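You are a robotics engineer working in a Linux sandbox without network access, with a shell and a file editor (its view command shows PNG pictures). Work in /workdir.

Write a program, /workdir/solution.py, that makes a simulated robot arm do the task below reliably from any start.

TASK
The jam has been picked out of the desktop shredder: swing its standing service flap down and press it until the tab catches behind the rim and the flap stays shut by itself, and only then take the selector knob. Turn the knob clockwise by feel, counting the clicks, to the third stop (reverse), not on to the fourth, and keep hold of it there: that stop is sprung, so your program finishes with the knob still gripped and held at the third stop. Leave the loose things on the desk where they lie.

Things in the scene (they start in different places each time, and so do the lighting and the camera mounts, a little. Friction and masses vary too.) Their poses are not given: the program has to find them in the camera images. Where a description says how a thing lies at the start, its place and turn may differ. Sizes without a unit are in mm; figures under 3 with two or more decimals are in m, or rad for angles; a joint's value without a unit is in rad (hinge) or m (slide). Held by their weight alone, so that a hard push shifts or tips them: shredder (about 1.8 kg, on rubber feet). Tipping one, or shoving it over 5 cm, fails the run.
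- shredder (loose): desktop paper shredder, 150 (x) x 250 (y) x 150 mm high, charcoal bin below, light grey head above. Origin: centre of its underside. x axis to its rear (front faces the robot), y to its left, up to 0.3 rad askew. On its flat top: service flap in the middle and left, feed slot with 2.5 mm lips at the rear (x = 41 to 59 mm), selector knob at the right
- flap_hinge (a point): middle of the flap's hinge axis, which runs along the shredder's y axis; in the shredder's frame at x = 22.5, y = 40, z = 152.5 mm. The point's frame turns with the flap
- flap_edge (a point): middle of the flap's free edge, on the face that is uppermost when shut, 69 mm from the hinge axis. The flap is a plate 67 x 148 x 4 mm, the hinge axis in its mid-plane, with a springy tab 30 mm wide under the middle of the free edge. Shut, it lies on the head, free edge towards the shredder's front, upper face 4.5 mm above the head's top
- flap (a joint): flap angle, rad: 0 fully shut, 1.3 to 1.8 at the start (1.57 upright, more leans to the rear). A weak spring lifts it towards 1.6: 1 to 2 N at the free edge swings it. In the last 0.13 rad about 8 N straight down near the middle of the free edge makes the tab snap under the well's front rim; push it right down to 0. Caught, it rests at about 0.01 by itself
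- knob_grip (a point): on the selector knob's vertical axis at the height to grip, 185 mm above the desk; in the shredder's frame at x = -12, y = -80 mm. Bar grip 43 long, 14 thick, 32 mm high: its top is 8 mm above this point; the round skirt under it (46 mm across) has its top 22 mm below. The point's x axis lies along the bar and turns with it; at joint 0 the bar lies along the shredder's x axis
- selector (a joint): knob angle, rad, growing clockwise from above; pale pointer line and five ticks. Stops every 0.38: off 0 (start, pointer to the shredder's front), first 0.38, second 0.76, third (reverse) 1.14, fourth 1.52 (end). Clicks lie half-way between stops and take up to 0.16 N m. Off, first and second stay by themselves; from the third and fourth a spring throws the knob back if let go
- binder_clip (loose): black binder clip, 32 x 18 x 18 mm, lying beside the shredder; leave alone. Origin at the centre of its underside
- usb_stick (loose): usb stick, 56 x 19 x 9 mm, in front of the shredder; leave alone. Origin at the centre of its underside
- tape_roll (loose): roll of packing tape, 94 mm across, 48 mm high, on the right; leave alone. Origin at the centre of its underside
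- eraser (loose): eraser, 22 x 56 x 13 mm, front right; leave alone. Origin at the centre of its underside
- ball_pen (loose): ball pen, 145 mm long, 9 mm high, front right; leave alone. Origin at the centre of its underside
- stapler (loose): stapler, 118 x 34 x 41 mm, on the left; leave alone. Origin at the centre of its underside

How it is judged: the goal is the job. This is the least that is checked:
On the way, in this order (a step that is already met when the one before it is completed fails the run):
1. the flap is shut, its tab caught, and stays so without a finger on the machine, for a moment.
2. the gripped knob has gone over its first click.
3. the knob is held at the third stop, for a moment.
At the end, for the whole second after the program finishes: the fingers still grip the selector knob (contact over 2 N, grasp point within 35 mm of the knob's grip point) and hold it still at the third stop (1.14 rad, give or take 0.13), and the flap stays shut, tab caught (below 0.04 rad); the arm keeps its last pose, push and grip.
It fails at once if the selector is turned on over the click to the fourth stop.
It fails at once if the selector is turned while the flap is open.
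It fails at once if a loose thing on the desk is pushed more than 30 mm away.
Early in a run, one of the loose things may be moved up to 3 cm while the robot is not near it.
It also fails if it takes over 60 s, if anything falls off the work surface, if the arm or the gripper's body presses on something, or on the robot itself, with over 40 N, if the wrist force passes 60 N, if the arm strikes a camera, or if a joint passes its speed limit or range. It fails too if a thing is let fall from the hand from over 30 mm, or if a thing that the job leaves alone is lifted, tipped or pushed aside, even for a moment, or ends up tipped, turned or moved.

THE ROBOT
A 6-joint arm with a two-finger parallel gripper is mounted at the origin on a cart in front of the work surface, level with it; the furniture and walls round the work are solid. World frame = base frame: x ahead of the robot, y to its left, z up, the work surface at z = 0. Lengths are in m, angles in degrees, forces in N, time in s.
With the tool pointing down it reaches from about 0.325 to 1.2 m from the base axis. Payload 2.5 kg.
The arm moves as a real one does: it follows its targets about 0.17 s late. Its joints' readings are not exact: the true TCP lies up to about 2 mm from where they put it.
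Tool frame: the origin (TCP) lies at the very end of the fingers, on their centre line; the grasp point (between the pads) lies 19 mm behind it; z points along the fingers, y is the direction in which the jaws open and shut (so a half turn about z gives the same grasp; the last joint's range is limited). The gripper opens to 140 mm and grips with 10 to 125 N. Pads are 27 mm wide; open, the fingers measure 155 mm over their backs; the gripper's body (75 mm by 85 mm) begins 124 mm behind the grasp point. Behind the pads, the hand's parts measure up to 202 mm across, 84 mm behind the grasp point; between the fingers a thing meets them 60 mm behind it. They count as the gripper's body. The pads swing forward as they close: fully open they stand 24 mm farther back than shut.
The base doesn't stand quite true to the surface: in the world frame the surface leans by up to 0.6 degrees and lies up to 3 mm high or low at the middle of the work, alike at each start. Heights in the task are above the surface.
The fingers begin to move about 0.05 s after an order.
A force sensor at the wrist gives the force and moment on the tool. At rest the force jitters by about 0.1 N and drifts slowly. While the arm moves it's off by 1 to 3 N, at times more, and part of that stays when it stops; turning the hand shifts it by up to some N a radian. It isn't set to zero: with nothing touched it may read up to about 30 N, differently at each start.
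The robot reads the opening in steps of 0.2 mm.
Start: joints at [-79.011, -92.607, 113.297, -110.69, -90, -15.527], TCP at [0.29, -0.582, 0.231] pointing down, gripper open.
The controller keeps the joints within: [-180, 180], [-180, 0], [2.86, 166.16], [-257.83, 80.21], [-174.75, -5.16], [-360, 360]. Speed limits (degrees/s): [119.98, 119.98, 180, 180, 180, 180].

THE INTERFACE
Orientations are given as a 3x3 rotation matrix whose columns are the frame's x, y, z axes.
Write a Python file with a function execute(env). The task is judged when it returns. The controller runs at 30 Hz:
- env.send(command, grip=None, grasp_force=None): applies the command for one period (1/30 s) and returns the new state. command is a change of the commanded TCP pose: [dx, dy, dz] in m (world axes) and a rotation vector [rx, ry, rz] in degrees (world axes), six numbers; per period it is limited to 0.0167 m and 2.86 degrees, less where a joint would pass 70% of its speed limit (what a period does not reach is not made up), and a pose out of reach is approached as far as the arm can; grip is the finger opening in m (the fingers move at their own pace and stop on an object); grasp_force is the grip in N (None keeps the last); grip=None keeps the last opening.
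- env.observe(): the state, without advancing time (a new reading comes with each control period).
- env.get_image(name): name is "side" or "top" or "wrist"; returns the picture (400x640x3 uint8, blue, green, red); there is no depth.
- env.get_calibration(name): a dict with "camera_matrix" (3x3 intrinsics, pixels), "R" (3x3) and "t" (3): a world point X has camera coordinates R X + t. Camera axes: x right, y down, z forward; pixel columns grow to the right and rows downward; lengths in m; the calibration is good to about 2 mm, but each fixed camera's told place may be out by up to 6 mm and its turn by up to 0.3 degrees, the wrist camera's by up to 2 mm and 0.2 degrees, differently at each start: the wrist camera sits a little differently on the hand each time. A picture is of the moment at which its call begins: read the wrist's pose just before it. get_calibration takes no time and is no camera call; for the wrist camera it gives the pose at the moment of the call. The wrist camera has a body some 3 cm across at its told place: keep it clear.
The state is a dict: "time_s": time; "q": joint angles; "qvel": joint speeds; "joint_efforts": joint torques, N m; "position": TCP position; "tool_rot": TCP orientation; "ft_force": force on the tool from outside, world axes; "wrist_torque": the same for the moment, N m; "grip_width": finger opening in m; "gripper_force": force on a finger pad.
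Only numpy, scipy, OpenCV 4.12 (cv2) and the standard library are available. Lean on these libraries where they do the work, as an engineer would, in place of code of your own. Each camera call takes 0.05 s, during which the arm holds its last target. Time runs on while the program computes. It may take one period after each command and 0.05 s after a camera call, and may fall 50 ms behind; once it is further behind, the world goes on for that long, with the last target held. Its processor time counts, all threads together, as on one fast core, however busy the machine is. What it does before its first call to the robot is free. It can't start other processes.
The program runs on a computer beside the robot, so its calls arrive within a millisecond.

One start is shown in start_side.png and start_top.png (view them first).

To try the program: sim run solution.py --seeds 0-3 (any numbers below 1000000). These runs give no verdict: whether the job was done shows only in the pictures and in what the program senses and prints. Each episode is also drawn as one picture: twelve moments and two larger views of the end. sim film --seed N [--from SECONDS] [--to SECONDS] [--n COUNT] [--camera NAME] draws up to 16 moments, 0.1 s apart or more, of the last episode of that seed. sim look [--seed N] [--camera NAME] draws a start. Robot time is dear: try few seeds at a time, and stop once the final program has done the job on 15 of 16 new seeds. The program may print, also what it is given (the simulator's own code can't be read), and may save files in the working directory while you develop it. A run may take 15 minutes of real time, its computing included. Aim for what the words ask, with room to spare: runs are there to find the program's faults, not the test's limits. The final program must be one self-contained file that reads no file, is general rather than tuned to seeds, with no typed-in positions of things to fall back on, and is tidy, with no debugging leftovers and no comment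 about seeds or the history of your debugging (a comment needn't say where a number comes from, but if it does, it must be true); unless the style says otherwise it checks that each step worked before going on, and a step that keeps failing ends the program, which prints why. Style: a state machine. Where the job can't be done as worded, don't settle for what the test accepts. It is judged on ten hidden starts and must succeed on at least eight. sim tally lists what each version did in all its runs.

View /workdir/start_side.png

View /workdir/start_top.png

```bash
cd /workdir; ls -la; sim --help; sim run --help; sim look --help; sim film --help; nproc; python3 -V
```

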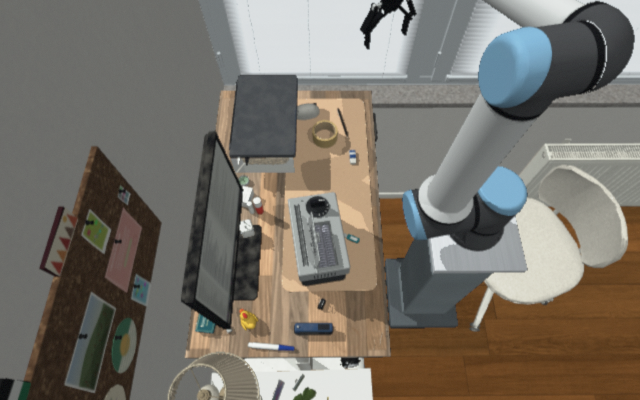

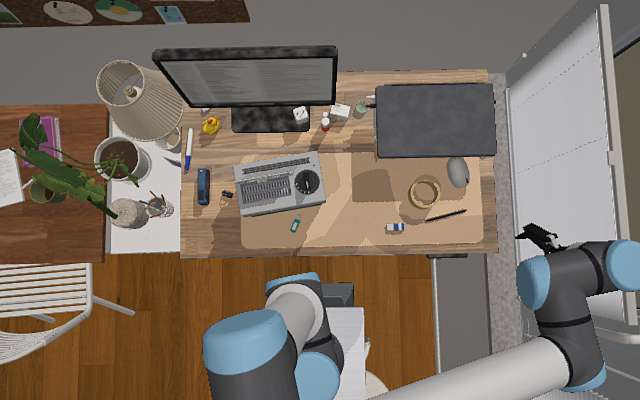

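```text
total 692
drwxr-xr-x  3 agent agent   4096 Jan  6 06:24 .
drwxr-xr-x 23 root  root    4096 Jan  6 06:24 ..
drwxr-xr-x  2 agent agent   4096 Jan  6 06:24 pics
-rw-r--r--  1 agent agent 339950 Jan  1  1970 start_side.png
-rw-r--r--  1 agent agent 354484 Jan  1  1970 start_top.png
usage: sim [-h] {run,look,film,tally} ...

positional arguments:
  {run,look,film,tally}

options:
  -h, --help            show this help message and exit
usage: sim run [-h] [--seeds SEEDS] [--film] program

positional arguments:
  program

options:
  -h, --help     show this help message and exit
  --seeds SEEDS
  --film
usage: sim look [-h] [--seed SEED] [--camera CAMERA]

options:
  -h, --help       show this help message and exit
  --seed SEED
  --camera CAMERA
usage: sim film [-h] [--seed SEED] [--from START] [--to STOP] [--n N]
                [--camera CAMERA]

options:
  -h, --help       show this help message and exit
  --seed SEED
  --from START
  --to STOP
  --n N
  --camera CAMERA
4
Python 3.13.15
```

```bash
cd /workdir; mkdir -p d; cat > p0.py <<'E'
import numpy as np, cv2, pickle, time
def execute(env):
    s=env.observe(); print(s)
    out={}
    for n in ('side','top','wrist'):
        c=env.get_calibration(n); out[n]=(env.get_image(n),c)
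        R=np.array(c['R']);t=np.array(c['t'])
        print(n,c,-R.T@t)
    Rt=np.array(s['tool_rot']); print('cam in tool',Rt.T@(-R.T@t-s['position']),Rt.T@R.T)
    pickle.dump(out,open('d/s_%d.pkl'%(time.time()*1000),'wb'))
E
sim run p0.py --seeds 0-1; ls d pics; for s in 2 3 4 5; do sim look --seed $s --camera top; done
```

```text
seed 0: ran (1.45 s)
  peaks (forces smoothed over 0.04 s; joint_speed as a share of its limit): {'wrist_N': 0.02, 'joint_speed': 0.0}
  printed:
    {'time_s': 0.0, 'q': array([ -79.01207534,  -92.60782199,  113.29895079, -110.6892672 ,
            -90.0002589 ,  -15.53025296]), 'qvel': array([ 0.04802268, -0.02594781, -0.11044037, -0.0052279 , -0.07153658,
            0.00217488]), 'joint_efforts': array([ 6.38312186e-03, -4.06775800e+01, -4.45788661e+01, -4.26548036e+00,
           -2.84595036e-02,  8.39913514e-03]), 'position': array([ 0.29017633, -0.58162139,  0.23119383]), 'tool_rot': array([[ 4.46481717e-01, -8.94792756e-01, -1.06286782e-05],
           [-8.94792756e-01, -4.46481717e-01,  3.10341427e-05],
           [-3.25146366e-05, -4.34571310e-06, -9.99999999e-01]]), 'ft_force': array([  3.8981582 ,   7.57618475, -12.69546265]), 'wrist_torque': array([ 0.23699578, -0.01502399,  0.06463197]), 'gripper_force': 0.0, 'grip_width': 0.13991900000000002}
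    side {'camera_matrix': array([[422.42710635,   0.        , 325.31919758],
           [  0.        , 422.42710635, 200.14074961],
           [  0.        ,   0.        ,   1.        ]]), 'R': array([[-0.9998413 ,  0.01309251, -0.0120812 ],
           [ 0.01730275,  0.87511303, -0.48360915],
           [ 0.00424076, -0.48374144, -0.87520068]]), 't': array([0.47223296, 0.10838912, 1.42017484])} [0.46425997 0.58596197 1.3010611 ]
    top {'camera_matrix': array([[460.66133058,   0.        , 321.67942102],
           [  0.        , 460.66133058, 200.71838151],
           [  0.        ,   0.        ,   1.        ]]), 'R': array([[ 0.00260811, -0.99996627,  0.0077888 ],
           [-0.99074587, -0.00364089, -0.13568115],
           [ 0.13570493, -0.00736285, -0.99072194]]), 't': array([-0.02647788,  0.50613591,  1.391283  ])} [ 0.31271716 -0.01439039  1.44725393]
    wrist {'camera_matrix': array([[317.61945815,   0.        , 319.51772459],
           [  0.        , 317.61945815, 202.77494935],
           [  0.        ,   0.        ,   1.        ]]), 'R': array([[-0.89497592, -0.44611287,  0.00118402],
           [-0.43446726,  0.87220927,  0.22469801],
           [-0.10127339,  0.20058489, -0.97442773]]), 't': array([0.02329045, 0.60442633, 0.60697823])} [ 0.34491858 -0.63854674  0.45561545]
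    cam in tool [ 0.07537051 -0.02356782 -0.22442397] [[-4.11860714e-04 -9.74435528e-01 -2.24666937e-01]
     [ 9.99999209e-01 -6.68315541e-04  1.06544391e-03]
     [-1.18835480e-03 -2.24666320e-01  9.74435032e-01]]
seed 1: ran (1.45 s)
  peaks (forces smoothed over 0.04 s; joint_speed as a share of its limit): {'wrist_N': 0.02, 'joint_speed': 0.0}
  printed:
    {'time_s': 0.0, 'q': array([ -79.01063263,  -92.60649982,  113.2969388 , -110.69070326,
            -89.99985135,  -15.52643691]), 'qvel': array([-0.01791788,  0.02053568, -0.09637639,  0.03048958,  0.1119554 ,
            0.08537672]), 'joint_efforts': array([ 1.09336004e-02, -4.07050967e+01, -4.45684803e+01, -4.26236406e+00,
           -5.27127791e-03,  1.95465629e-02]), 'position': array([ 0.2901992 , -0.58164298,  0.23120535]), 'tool_rot': array([[ 4.46444652e-01, -8.94811250e-01,  3.42607435e-06],
           [-8.94811250e-01, -4.46444652e-01, -4.03328919e-06],
           [ 5.13858511e-06, -1.26504949e-06, -1.00000000e+00]]), 'ft_force': array([ 1.15140565, -7.16276084, -3.27208227]), 'wrist_torque': array([0.02494267, 0.00844827, 0.00192361]), 'gripper_force': 0.0, 'grip_width': 0.13991900000000002}
    side {'camera_matrix': array([[422.42710635,   0.        , 325.31919758],
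           [  0.        , 422.42710635, 200.14074961],
           [  0.        ,   0.        ,   1.        ]]), 'R': array([[-0.99916547,  0.03930585, -0.01110918],
           [ 0.03980439,  0.87597078, -0.48071905],
           [-0.00916375, -0.48076007, -0.8768043 ]]), 't': array([0.47274368, 0.09969953, 1.4497961 ])} [0.48166625 0.59108861 1.32436671]
    top {'camera_matrix': array([[460.66133058,   0.        , 321.67942102],
           [  0.        , 460.66133058, 200.71838151],
           [  0.        ,   0.        ,   1.        ]]), 'R': array([[-0.01927528, -0.99976144,  0.01027295],
           [-0.99360224,  0.01801092, -0.11149076],
           [ 0.11127914, -0.01235624, -0.99371237]]), 't': array([-0.03389893,  0.47184212,  1.39867081])} [ 0.3125271  -0.02510684  1.44283076]
    wrist {'camera_matrix': array([[317.61945815,   0.        , 319.51772459],
           [  0.        , 317.61945815, 202.77494935],
           [  0.        ,   0.        ,   1.        ]]), 'R': array([[-0.89497592, -0.44611287,  0.00118402],
           [-0.43446726,  0.87220927,  0.22469801],
           [-0.10127339,  0.20058489, -0.97442773]]), 't': array([0.02328939, 0.60442615, 0.60697849])} [ 0.34491758 -0.63854711  0.45561575]
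    cam in tool [ 0.07534834 -0.02355837 -0.22440998] [[-3.70393486e-04 -9.74427094e-01 -2.24703583e-01]
     [ 9.99999229e-01 -6.27260039e-04  1.07174961e-03]
     [-1.18528943e-03 -2.24703013e-01  9.74426575e-01]]
2 run
d:
s_1799216672216.pkl
s_1799216672382.pkl

pics:
picture: /workdir/pics/look_1.png
picture: /workdir/pics/look_2.png
picture: /workdir/pics/look_3.png
picture: /workdir/pics/look_4.png
```

```bash
cd /workdir; cat > v.py <<'E'
import cv2,numpy as np,pickle,glob
ims=[cv2.imread(f'pics/look_{i}.png') for i in range(1,5)]
print(ims[0].shape)
cv2.imwrite('d/a.png',np.vstack([np.hstack(ims[:2]),np.hstack(ims[2:])]))
o=pickle.load(open(sorted(glob.glob('d/s_*'))[0],'rb'))
a=cv2.resize(o['top'][0][120:250,190:370],None,fx=5,fy=5,interpolation=cv2.INTER_CUBIC)
b=cv2.resize(o['side'][0][170:300,250:390],None,fx=5,fy=5,interpolation=cv2.INTER_CUBIC)
cv2.imwrite('d/b.png',np.hstack([a,b]));cv2.imwrite('d/c.png',o['wrist'][0])
E
python3 v.py; ls pics
```

View /workdir/d/a.png

View /workdir/d/b.png

View /workdir/d/c.png

```text
(400, 640, 3)
look_1.png
look_2.png
look_3.png
look_4.png
```

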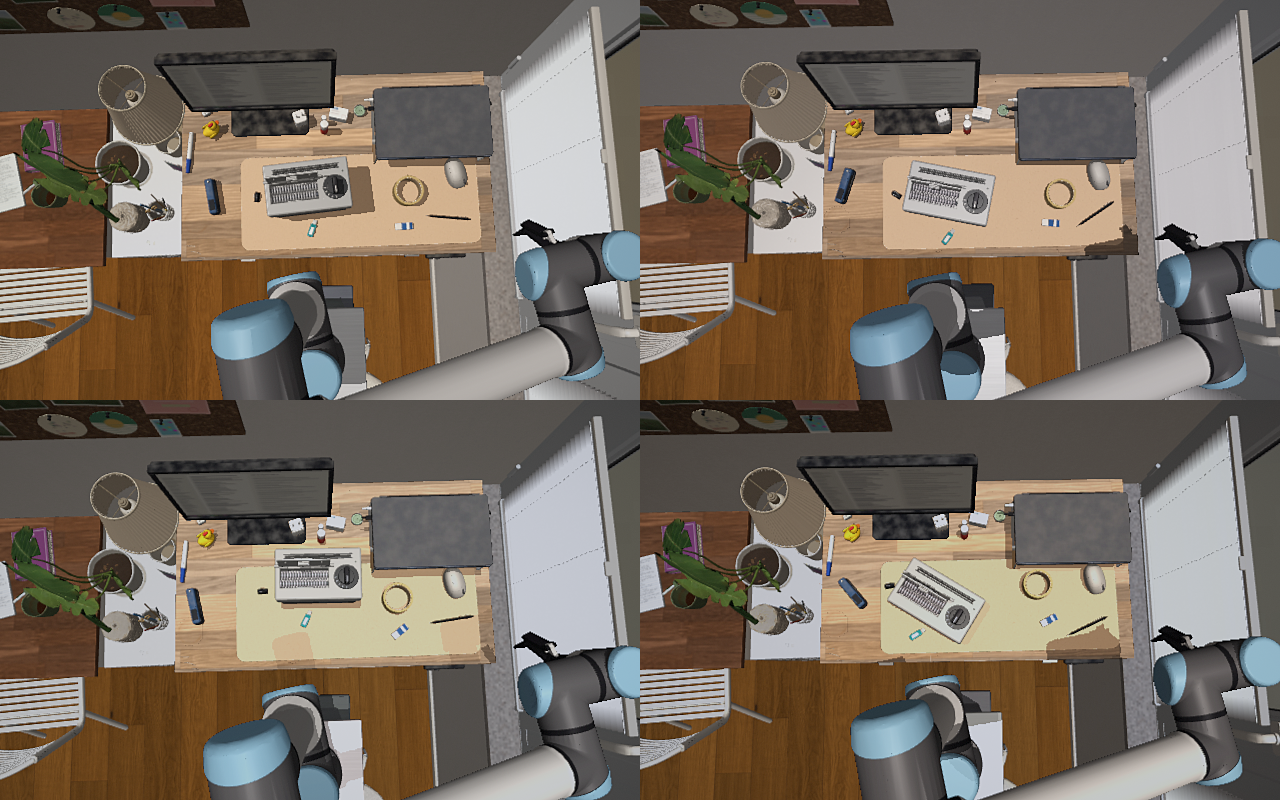

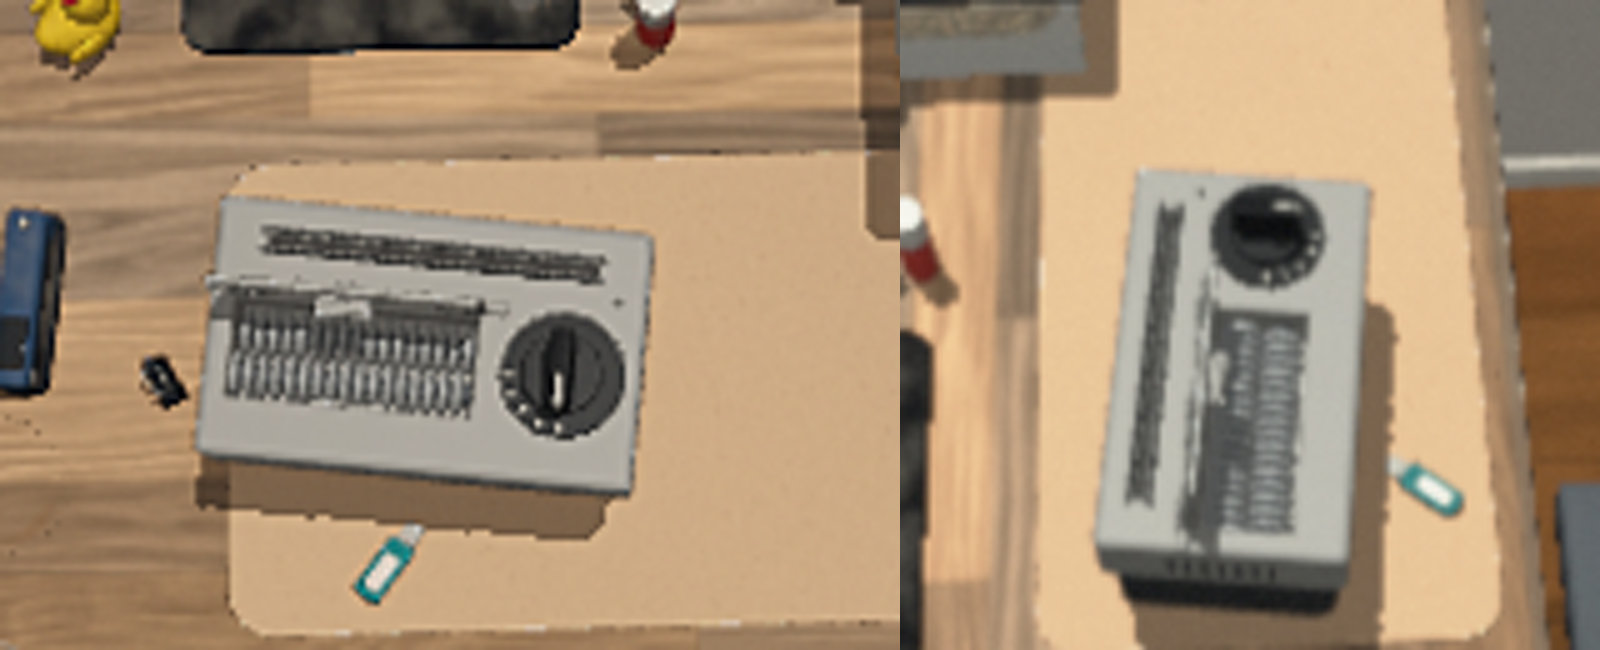

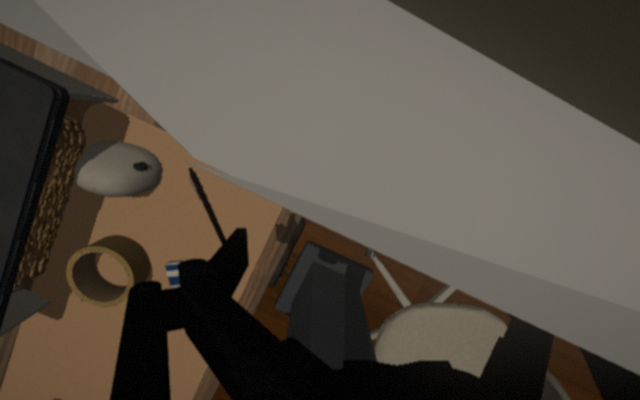

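```bash
cd /workdir; cat > v.py <<'E'
import cv2,numpy as np,pickle,glob
o=pickle.load(open(sorted(glob.glob('d/s_*'))[0],'rb'))
cv2.imwrite('d/a.png',np.vstack([cv2.resize(o[n][0],None,fx=2,fy=2) for n in('top','side')]))
P=[o[n][1]['camera_matrix']@np.c_[o[n][1]['R'],o[n][1]['t']] for n in('top','side')]
E
python3 v.py
cat > p1.py <<'E'
import numpy as np, cv2, pickle, time
from scipy.spatial.transform import Rotation as Ro
def execute(env):
    s=env.observe(); p=s['position'].copy(); yaw=np.degrees(np.arctan2(s['tool_rot'][1,0],s['tool_rot'][0,0]))
    out=[]
    def snap(n):
        s=env.observe();c=env.get_calibration(n); out.append((n,env.get_image(n),c,s))
    def go(q,y,T):
        nonlocal p,yaw
        n=int(T*30);u=np.linspace(0,1,n+1);u=u*u*(3-2*u)
        for d in np.diff(u): env.send([*((np.array(q)-p)*d),0,0,(y-yaw)*d],grip=0.0)
        p=np.array(q);yaw=y
        for i in range(12): s=env.send([0]*6)
        print(s['time_s'],s['position'],s['q'],s['ft_force'],s['wrist_torque'],s['grip_width'],s['gripper_force'])
    snap('top');snap('side')
    go([.33,-.45,.30],yaw,1.2)
    go([.42,-.2,.33],-180,2.5)
    snap('top');snap('wrist')
    go([.48,.06,.30],-180,1.5)
    snap('wrist');snap('top')
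    go([.44,.06,.26],-180,1.)
    snap('wrist')
    for i in range(30): env.send([0]*6,grip=.14)
    snap('wrist')
    pickle.dump(out,open('d/w_%d.pkl'%(time.time()*1000),'wb'))
E
sim run p1.py --seeds 4-5
```

View /workdir/d/a.png

```text
seed 4: ran (10.5 s)
  peaks (forces smoothed over 0.04 s; joint_speed as a share of its limit): {'wrist_N': 0.94, 'joint_speed': 0.47}
  printed:
    1.7 [ 0.32998445 -0.45011635  0.30001269] [ -71.91993642 -104.0661465   115.70552856 -101.64364743  -90.00009568
       -8.43748907] [-8.83253469 -0.80481251 -2.83012049] [-0.03293031  0.23836228  0.0556589 ] 0.0 0.0
    4.6 [ 0.41996619 -0.20007753  0.33000083] [ -47.43716391 -114.85308051  119.55531086  -94.7006671   -90.00189263
      132.53928759] [-8.08935574  0.94018236 -2.84191164] [0.02077786 0.26875537 0.0624847 ] 0.0 0.0
    6.6 [0.47995359 0.05987377 0.30002447] [ -13.97353066 -112.33466883  121.156651    -98.82158177  -90.00030616
      166.02260018] [-8.04133885  0.99245716 -2.5934247 ] [0.02537742 0.27854869 0.06297592] 0.0 0.0
    8.1 [0.44003408 0.05998085 0.26004562] [ -15.30535837 -116.31100376  127.42164062 -101.11143521  -89.9989949
      164.6982952 ] [-7.93906785  0.9792573  -2.71707526] [0.01903484 0.26910603 0.0621325 ] 0.0 0.0
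seed 5: ran (10.5 s)
  peaks (forces smoothed over 0.04 s; joint_speed as a share of its limit): {'wrist_N': 0.94, 'joint_speed': 0.47}
  printed:
    1.7 [ 0.32996287 -0.45006089  0.29995624] [ -71.92018912 -104.06903043  115.71268798 -101.64448001  -90.00024794
       -8.43761813] [ 1.78611321 -8.93073869 -1.74403903] [-0.61483442 -0.07547278 -0.2547714 ] 0.0 0.0
    4.6 [ 0.41996863 -0.20002145  0.32998651] [ -47.4326818  -114.85804918  119.56021402  -94.70412054  -90.00094208
      132.54639207] [ 2.93394343 -9.86116481 -1.63474298] [-0.54556576 -0.13619274 -0.1286324 ] 0.0 0.0
    6.6 [0.47993716 0.05987493 0.29999626] [ -13.97296795 -112.33378849  121.15834685  -98.82109176  -90.00146208
      166.02765944] [ 2.94546373 -9.75189295 -1.79679884] [-0.52864664 -0.13510653 -0.12544788] 0.0 0.0
    8.1 [0.44003    0.05999636 0.26004461] [ -15.30253023 -116.31134503  127.42205503 -101.11213903  -89.99999404
      164.69992943] [ 2.94681737 -9.75133453 -1.73476676] [-0.52697674 -0.12467822 -0.13330126] 0.0 0.0
seed 4 drawn, picture: /workdir/pics/film_4_4.png
seed 5 drawn, picture: /workdir/pics/film_4_5.png
2 run
```

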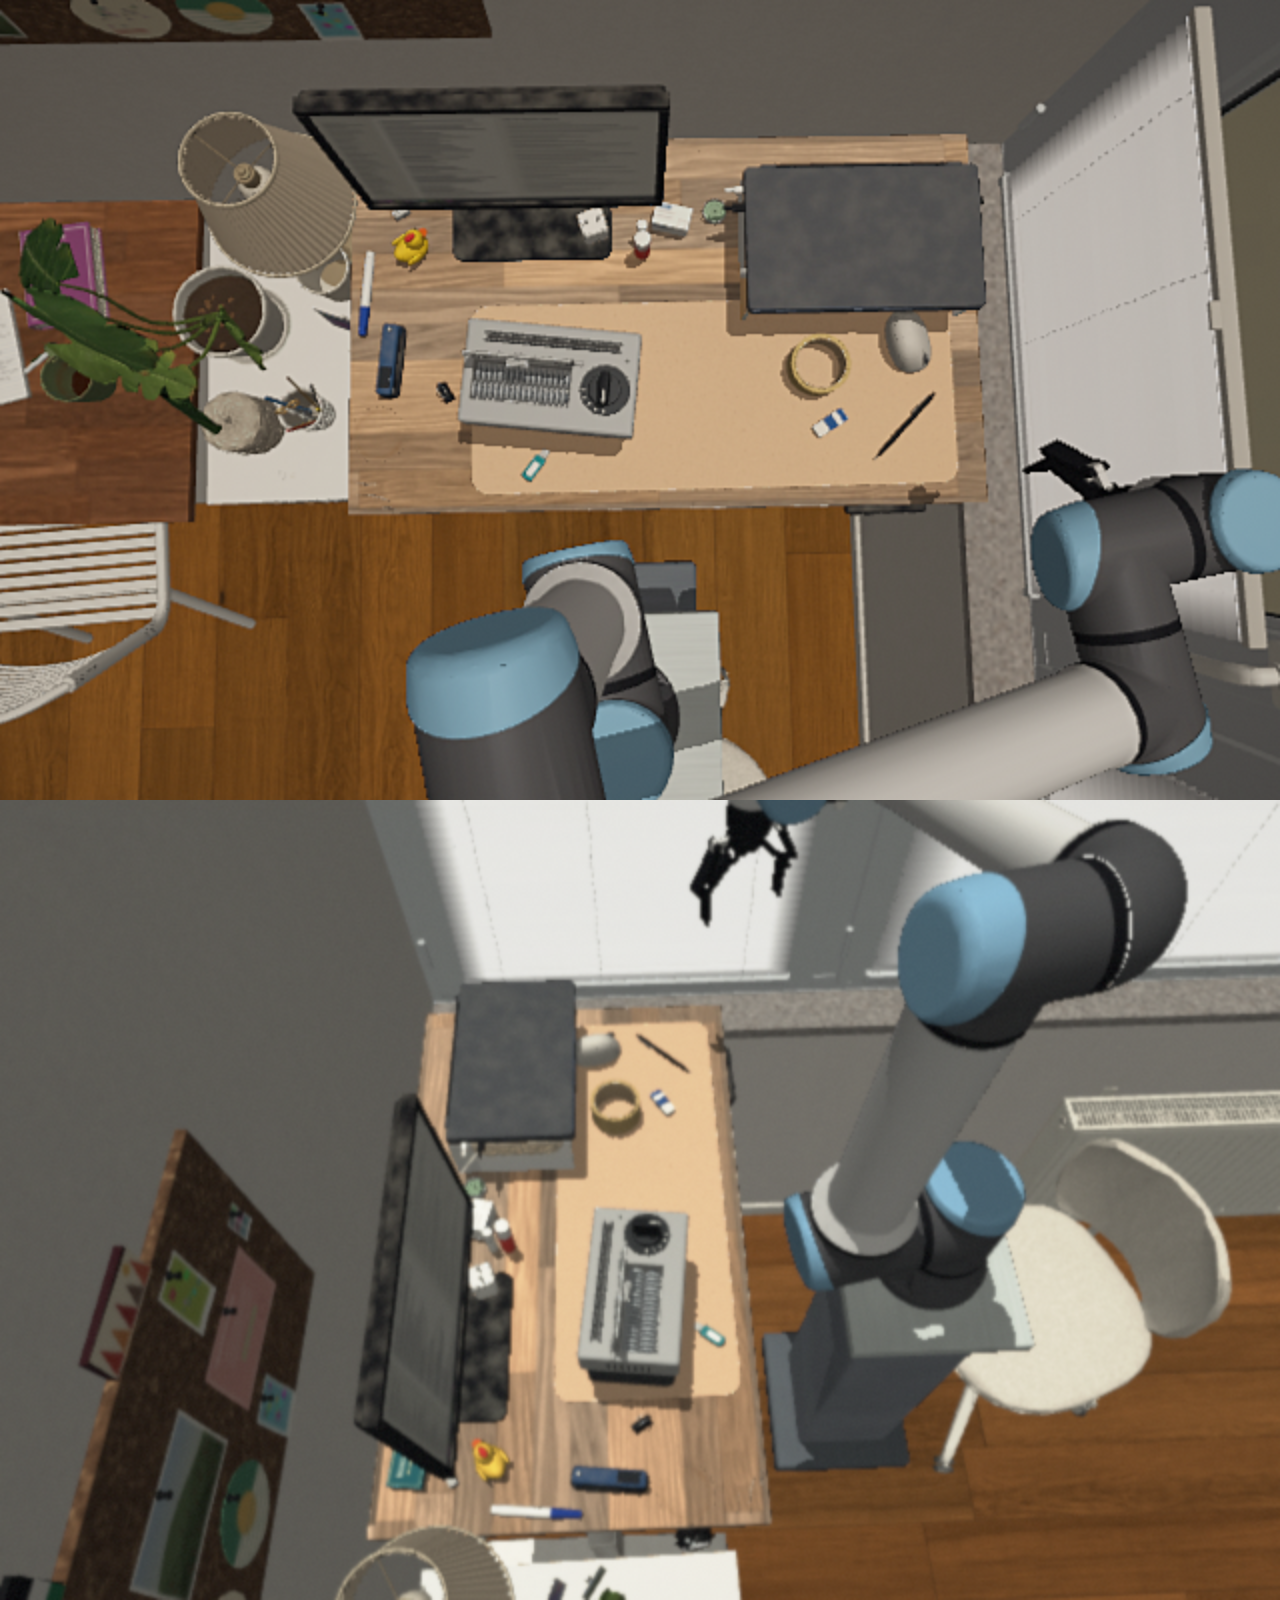

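```bash
cd /workdir; cat >> v.py <<'E'
for a,b in [((297,110),(380,1425)),((667,105),(415,1098)),((362,208),(452,1475)),((750,311),(574,1138)),((605,390),(648,1232))]:
    X=cv2.triangulatePoints(P[0],P[1],np.array(a)/2.,(np.array(b)-[0,800])/2.);print((X[:3]/X[3]).ravel())
rows=[]
for f in sorted(glob.glob('d/w_*')):
    o=pickle.load(open(f,'rb')); rows.append(np.vstack([o[i][1] for i in (3,4,6,7)]))
cv2.imwrite('d/a.png',np.hstack(rows))
E
python3 v.py
```

View /workdir/d/a.png

```text
[0.77269139 0.35555556 0.41912787]
[ 0.77420542 -0.07217917  0.41863963]
[0.74932545 0.35850342 0.14932403]
[ 0.59400472 -0.20163608  0.11007364]
[0.47400905 0.01187706 0.16638605]
```

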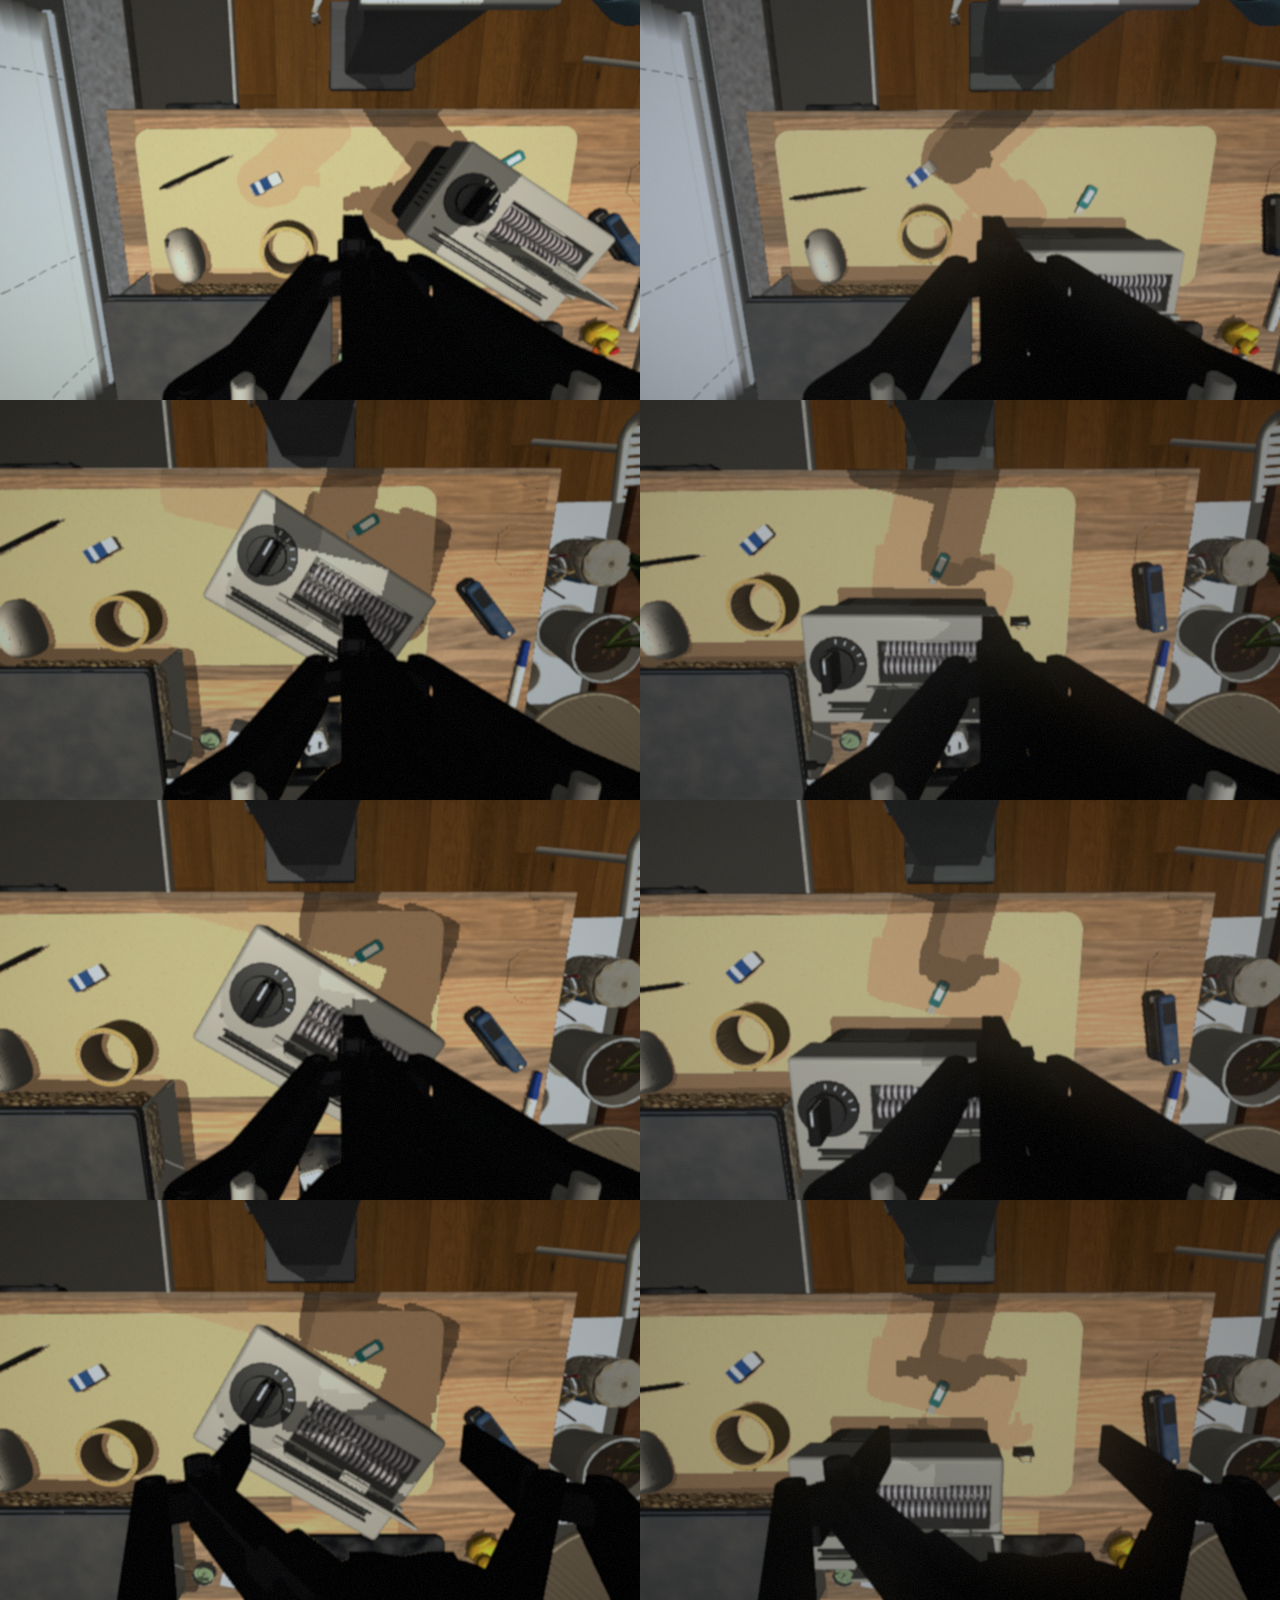

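```bash
cd /workdir; cat > v.py <<'E'
import cv2,numpy as np,pickle,glob
def rect(im,c,x,y,yaw,z=.15,res=.0004,h=.11,w=.15):
    K,R,t=c['camera_matrix'],c['R'],c['t']
    ex=np.array([np.cos(yaw),np.sin(yaw),0]);ey=np.array([-ex[1],ex[0],0])
    o=np.array([x,y,z])+h*ex+w*ey
    H=K@np.c_[R@(-ey*res),R@(-ex*res),R@o+t]
    return cv2.warpPerspective(im,H,(int(2*w/res),int(2*h/res)),flags=cv2.INTER_CUBIC|cv2.WARP_INVERSE_MAP)
if __name__=='__main__':
    o=pickle.load(open(sorted(glob.glob('d/w_*'))[0],'rb'))
    cv2.imwrite('d/a.png',np.vstack([np.hstack([rect(o[i][1],o[i][2],.46,.085,-.55) for i in j]) for j in((0,1),(4,7))]))
E
python3 v.py
```

View /workdir/d/a.png

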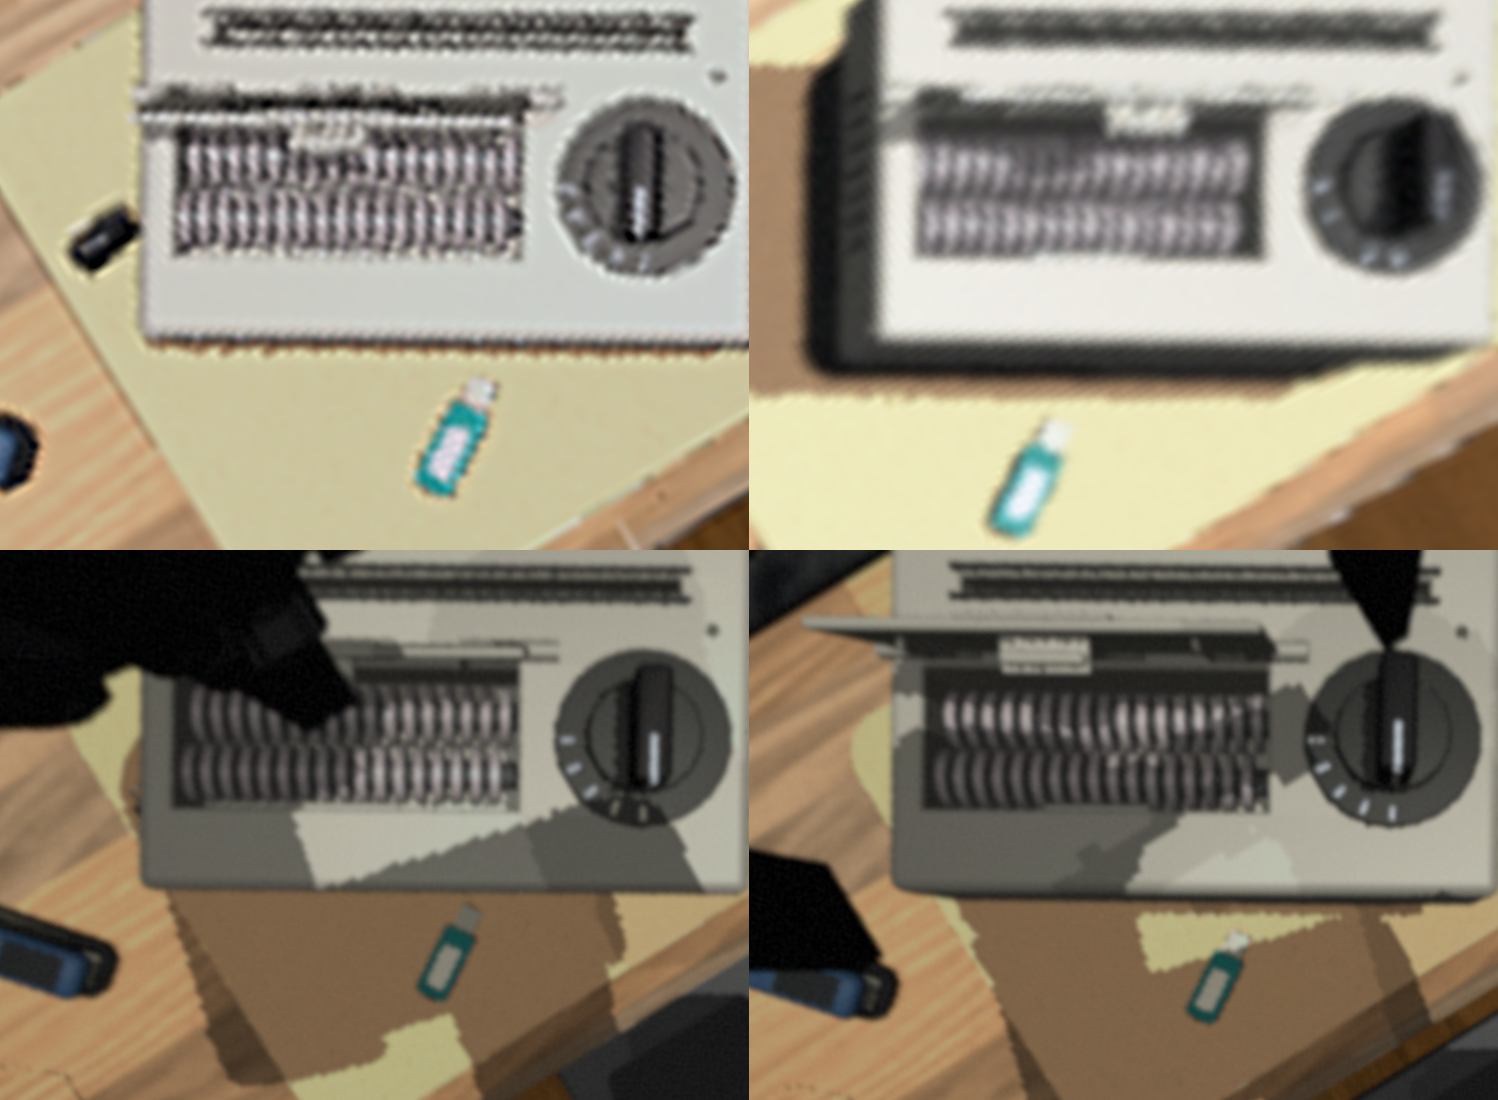

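```bash
cd /workdir; cat > head.py <<'E'
"""Shut the shredder's service flap, then turn its selector to the third stop and hold it.

A state machine: each state does one step, checks it and names the next state.
Lengths are in m, angles in rad, forces in N, unless a name says otherwise.
"""
from collections import Counter
from dataclasses import dataclass

import cv2
import numpy as np
from scipy import ndimage, optimize

RATE = 30.0

# The shredder, in its own frame.
HEAD_Z = 0.150
HEAD_HALF = (0.075, 0.125)
HINGE_X, HINGE_Z = 0.0225, 0.1525
FLAP_Y = 0.040
FLAP_TOP_Z = 0.1545
KNOB_XY = (-0.012, -0.080)
KNOB_GRIP_Z = 0.185
BAR_THICKNESS = 0.014
STOP_PITCH = 0.38
TARGET_STOP = 3
SLOT_X = (0.041, 0.059)
# Dark features on the head, measured in the camera images.
SLOT_HALF_LENGTH = 0.097
DIAL_RADIUS = 0.035
WELL_X = (-0.041, 0.019)
WELL_Y = (-0.030, 0.110)


class StepFailed(Exception):
    """A step's check did not pass; `retry` names the state to go on from, if there is one."""

    def __init__(self, reason, retry=None):
        super().__init__(reason)
        self.retry = retry


# ---------------------------------------------------------------- vision

@dataclass
class Frame:
    """A frame standing upright on the desk."""
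    x: float
    y: float
    yaw: float
    z: float = 0.0

    def to_world(self, points):
        c, s = np.cos(self.yaw), np.sin(self.yaw)
        rotation = np.array([[c, -s, 0], [s, c, 0], [0, 0, 1]])
        return np.asarray(points) @ rotation.T + [self.x, self.y, self.z]


class View:
    """A picture with its calibration. Brightness is kept as a logarithm, so that an
    edge is as strong in shadow as in the light."""

    def __init__(self, image, calibration):
        grey = cv2.cvtColor(image, cv2.COLOR_BGR2GRAY).astype(np.float32)
        self.brightness = np.log(grey + 12.0)
        self.projection = calibration["camera_matrix"] @ np.c_[calibration["R"], calibration["t"]]

    def project(self, points):
        pixels = points @ self.projection[:, :3].T + self.projection[:, 3]
        return pixels[..., :2] / pixels[..., 2:]

    def sample(self, points):
        pixels = self.project(points)
        return ndimage.map_coordinates(self.brightness, [pixels[..., 1], pixels[..., 0]],
                                       order=1, mode="nearest")


def level_grid(xs, ys, z):
    x, y = np.meshgrid(xs, ys, indexing="ij")
    return np.stack([x, y, np.full_like(x, z)], axis=-1)


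def head_pattern(x, y):
    """Rough brightness of the head's top at (x, y), and whether that point is on the head."""
    pattern = np.ones(x.shape, np.float32)
    pattern[(x > WELL_X[0]) & (x < WELL_X[1]) & (y > WELL_Y[0]) & (y < WELL_Y[1])] = 0.5
    pattern[(x > SLOT_X[0]) & (x < SLOT_X[1]) & (abs(y) < SLOT_HALF_LENGTH)] = 0.3
    pattern[np.hypot(x - KNOB_XY[0], y - KNOB_XY[1]) < DIAL_RADIUS] = 0.1
    on_head = (abs(x) < HEAD_HALF[0] - 0.005) & (abs(y) < HEAD_HALF[1] - 0.005)
    return pattern, on_head


def match_head(view, around, reach, turn, step):
    """Search the plane of the head's top for its pattern, within `reach` (x, y) and `turn`
    of the frame `around`. Returns the best frame and its correlation."""
    cell = 0.004
    xs = np.arange(-HEAD_HALF[0] + 0.005, HEAD_HALF[0] - 0.004, cell)
    ys = np.arange(-HEAD_HALF[1] + 0.005, HEAD_HALF[1] - 0.004, cell)
    pattern = cv2.GaussianBlur(head_pattern(*np.meshgrid(xs, ys, indexing="ij"))[0], (0, 0), 0.7)
    area = level_grid(np.arange(xs[0] - reach[0], xs[-1] + reach[0], cell),
                      np.arange(ys[0] - reach[1], ys[-1] + reach[1], cell), HEAD_Z)
    best, best_score = None, -1.0
    for yaw in around.yaw + np.arange(-turn, turn + step / 2, step):
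        trial = Frame(around.x, around.y, yaw)
        plan = cv2.GaussianBlur(view.sample(trial.to_world(area)), (0, 0), 0.7)
        _, score, _, (col, row) = cv2.minMaxLoc(cv2.matchTemplate(plan, pattern, cv2.TM_CCOEFF_NORMED))
        if score > best_score:
            x, y, _ = trial.to_world([row * cell - reach[0], col * cell - reach[1], 0])
            best, best_score = Frame(x, y, yaw), score
    return best, best_score


def head_edges():
    """Points on the dial's rim, the slot's lips and the well's rim, their normals (from dark
    to light), and which of them belong to the dial."""
    points, normals = [], []
    for angle in np.linspace(0, 2 * np.pi, 60, endpoint=False):
        normal = np.array([np.cos(angle), np.sin(angle), 0])
        points.append([*KNOB_XY, HEAD_Z + 0.001] + DIAL_RADIUS * normal)
        normals.append(normal)
    dial_count = len(points)
    for y in np.linspace(-0.09, 0.09, 25):
        points += [(SLOT_X[0], y, HEAD_Z), (SLOT_X[1], y, HEAD_Z + 0.0025)]
        normals += [(-1, 0, 0), (1, 0, 0)]
    for y in np.linspace(WELL_Y[0] + 0.005, WELL_Y[1] - 0.005, 25):
        points.append((WELL_X[0], y, HEAD_Z))
        normals.append((-1, 0, 0))
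    return np.array(points), np.array(normals, float), np.arange(len(points)) < dial_count


def fit_head(view, frame):
    """Refine `frame` on the head's edges. Returns it with the shares of the dial's rim and
    of the straight edges that were seen where the fit puts them."""
    points, normals, on_dial = head_edges()
    for window in (0.007, 0.004, 0.002):
        offsets = np.arange(-window, window + 1e-6, 0.00025)
        lines = points[:, None] + offsets[:, None] * normals[:, None]
        slope = ndimage.gaussian_filter1d(view.sample(frame.to_world(lines)), 2.5, axis=1, order=1)
        seen = slope.max(axis=1) > 0.015
        found = frame.to_world(lines[np.arange(len(points)), slope.argmax(axis=1)])
        across = Frame(0, 0, frame.yaw).to_world(normals)

        def misfit(pose):
            return np.sum((Frame(*pose).to_world(points) - found) * across, axis=1) * 1000

        fit = optimize.least_squares(lambda pose: misfit(pose) * seen, [frame.x, frame.y, frame.yaw],
                                     loss="soft_l1", f_scale=0.5, x_scale=[1, 1, 10])
        frame = Frame(*fit.x)
    good = seen & (abs(misfit(fit.x)) < 0.0015 * 1000)
    return frame, good[on_dial].mean(), good[~on_dial].mean()
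E
cat > t.py <<'E'
from head import *
from v import rect
import pickle,glob,time
ims=[]
L=[(f,[(o[n][0],o[n][1]) for n in('top','side')]) for f in sorted(glob.glob('d/s_*')) for o in [pickle.load(open(f,'rb'))]]
L+=[(f,[(o[i][1],o[i][2]) for i in (0,1,2,4,7)]) for f in sorted(glob.glob('d/w_*')) for o in [pickle.load(open(f,'rb'))]]
for f,l in L:
    for im,c in l:
        v=View(im,c);t=time.process_time()
        fr,sc=match_head(v,Frame(.55,0,0),(.3,.4),.9,.06);t=time.process_time()-t
        f2,a,b=fit_head(v,fr)
        print(f,np.round([fr.x,fr.y,fr.yaw,sc,t,f2.x,f2.y,f2.yaw,a,b],4).tolist())
E
python3 t.py
```

```text
d/s_1799216672216.pkl [0.4965, 0.0911, -0.12, 0.9074, 0.1671, 0.4964, 0.0922, -0.1162, 1.0, 0.9333]
d/s_1799216672216.pkl [0.4995, 0.0826, -0.12, 0.8765, 0.1532, 0.4998, 0.0838, -0.1196, 1.0, 0.9467]
d/s_1799216672382.pkl [0.5004, -0.0129, -0.42, 0.7844, 0.232, 0.5019, -0.0149, -0.4172, 1.0, 0.6533]
d/s_1799216672382.pkl [0.4915, -0.0079, -0.36, 0.735, 0.2851, 0.4927, -0.0055, -0.3856, 1.0, 0.4933]
d/w_1799216777270.pkl [0.4861, 0.0341, -0.6, 0.8399, 0.2975, 0.4867, 0.0351, -0.571, 1.0, 0.8933]
d/w_1799216777270.pkl [0.4882, 0.037, -0.54, 0.858, 0.2523, 0.4869, 0.0372, -0.5569, 1.0, 1.0]
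d/w_1799216777270.pkl [0.4861, 0.0341, -0.6, 0.7844, 0.2464, 0.4866, 0.0348, -0.5703, 0.9833, 0.88]
d/w_1799216777270.pkl [0.6891, 0.3019, -0.48, 0.5038, 0.214, 0.6897, 0.302, -0.5084, 0.5333, 0.6133]
d/w_1799216777270.pkl [0.4882, 0.037, -0.54, 0.5554, 0.1971, 0.4858, 0.0372, -0.5585, 1.0, 0.9467]
d/w_1799216778119.pkl [0.574, -0.036, -0.0, 0.6903, 0.1679, 0.5745, -0.037, -0.0154, 1.0, 0.84]
d/w_1799216778119.pkl [0.582, -0.036, -0.0, 0.844, 0.1396, 0.5803, -0.0367, -0.0127, 1.0, 0.96]
d/w_1799216778119.pkl [0.574, -0.036, -0.0, 0.686, 0.1594, 0.5745, -0.037, -0.0154, 1.0, 0.84]
d/w_1799216778119.pkl [0.6022, -0.2694, 0.06, 0.4503, 0.2174, 0.6071, -0.2737, -0.0023, 0.15, 0.2533]
d/w_1799216778119.pkl [0.5871, -0.3504, 0.06, 0.4565, 0.2065, 0.5895, -0.3525, 0.0013, 0.2833, 0.16]
```

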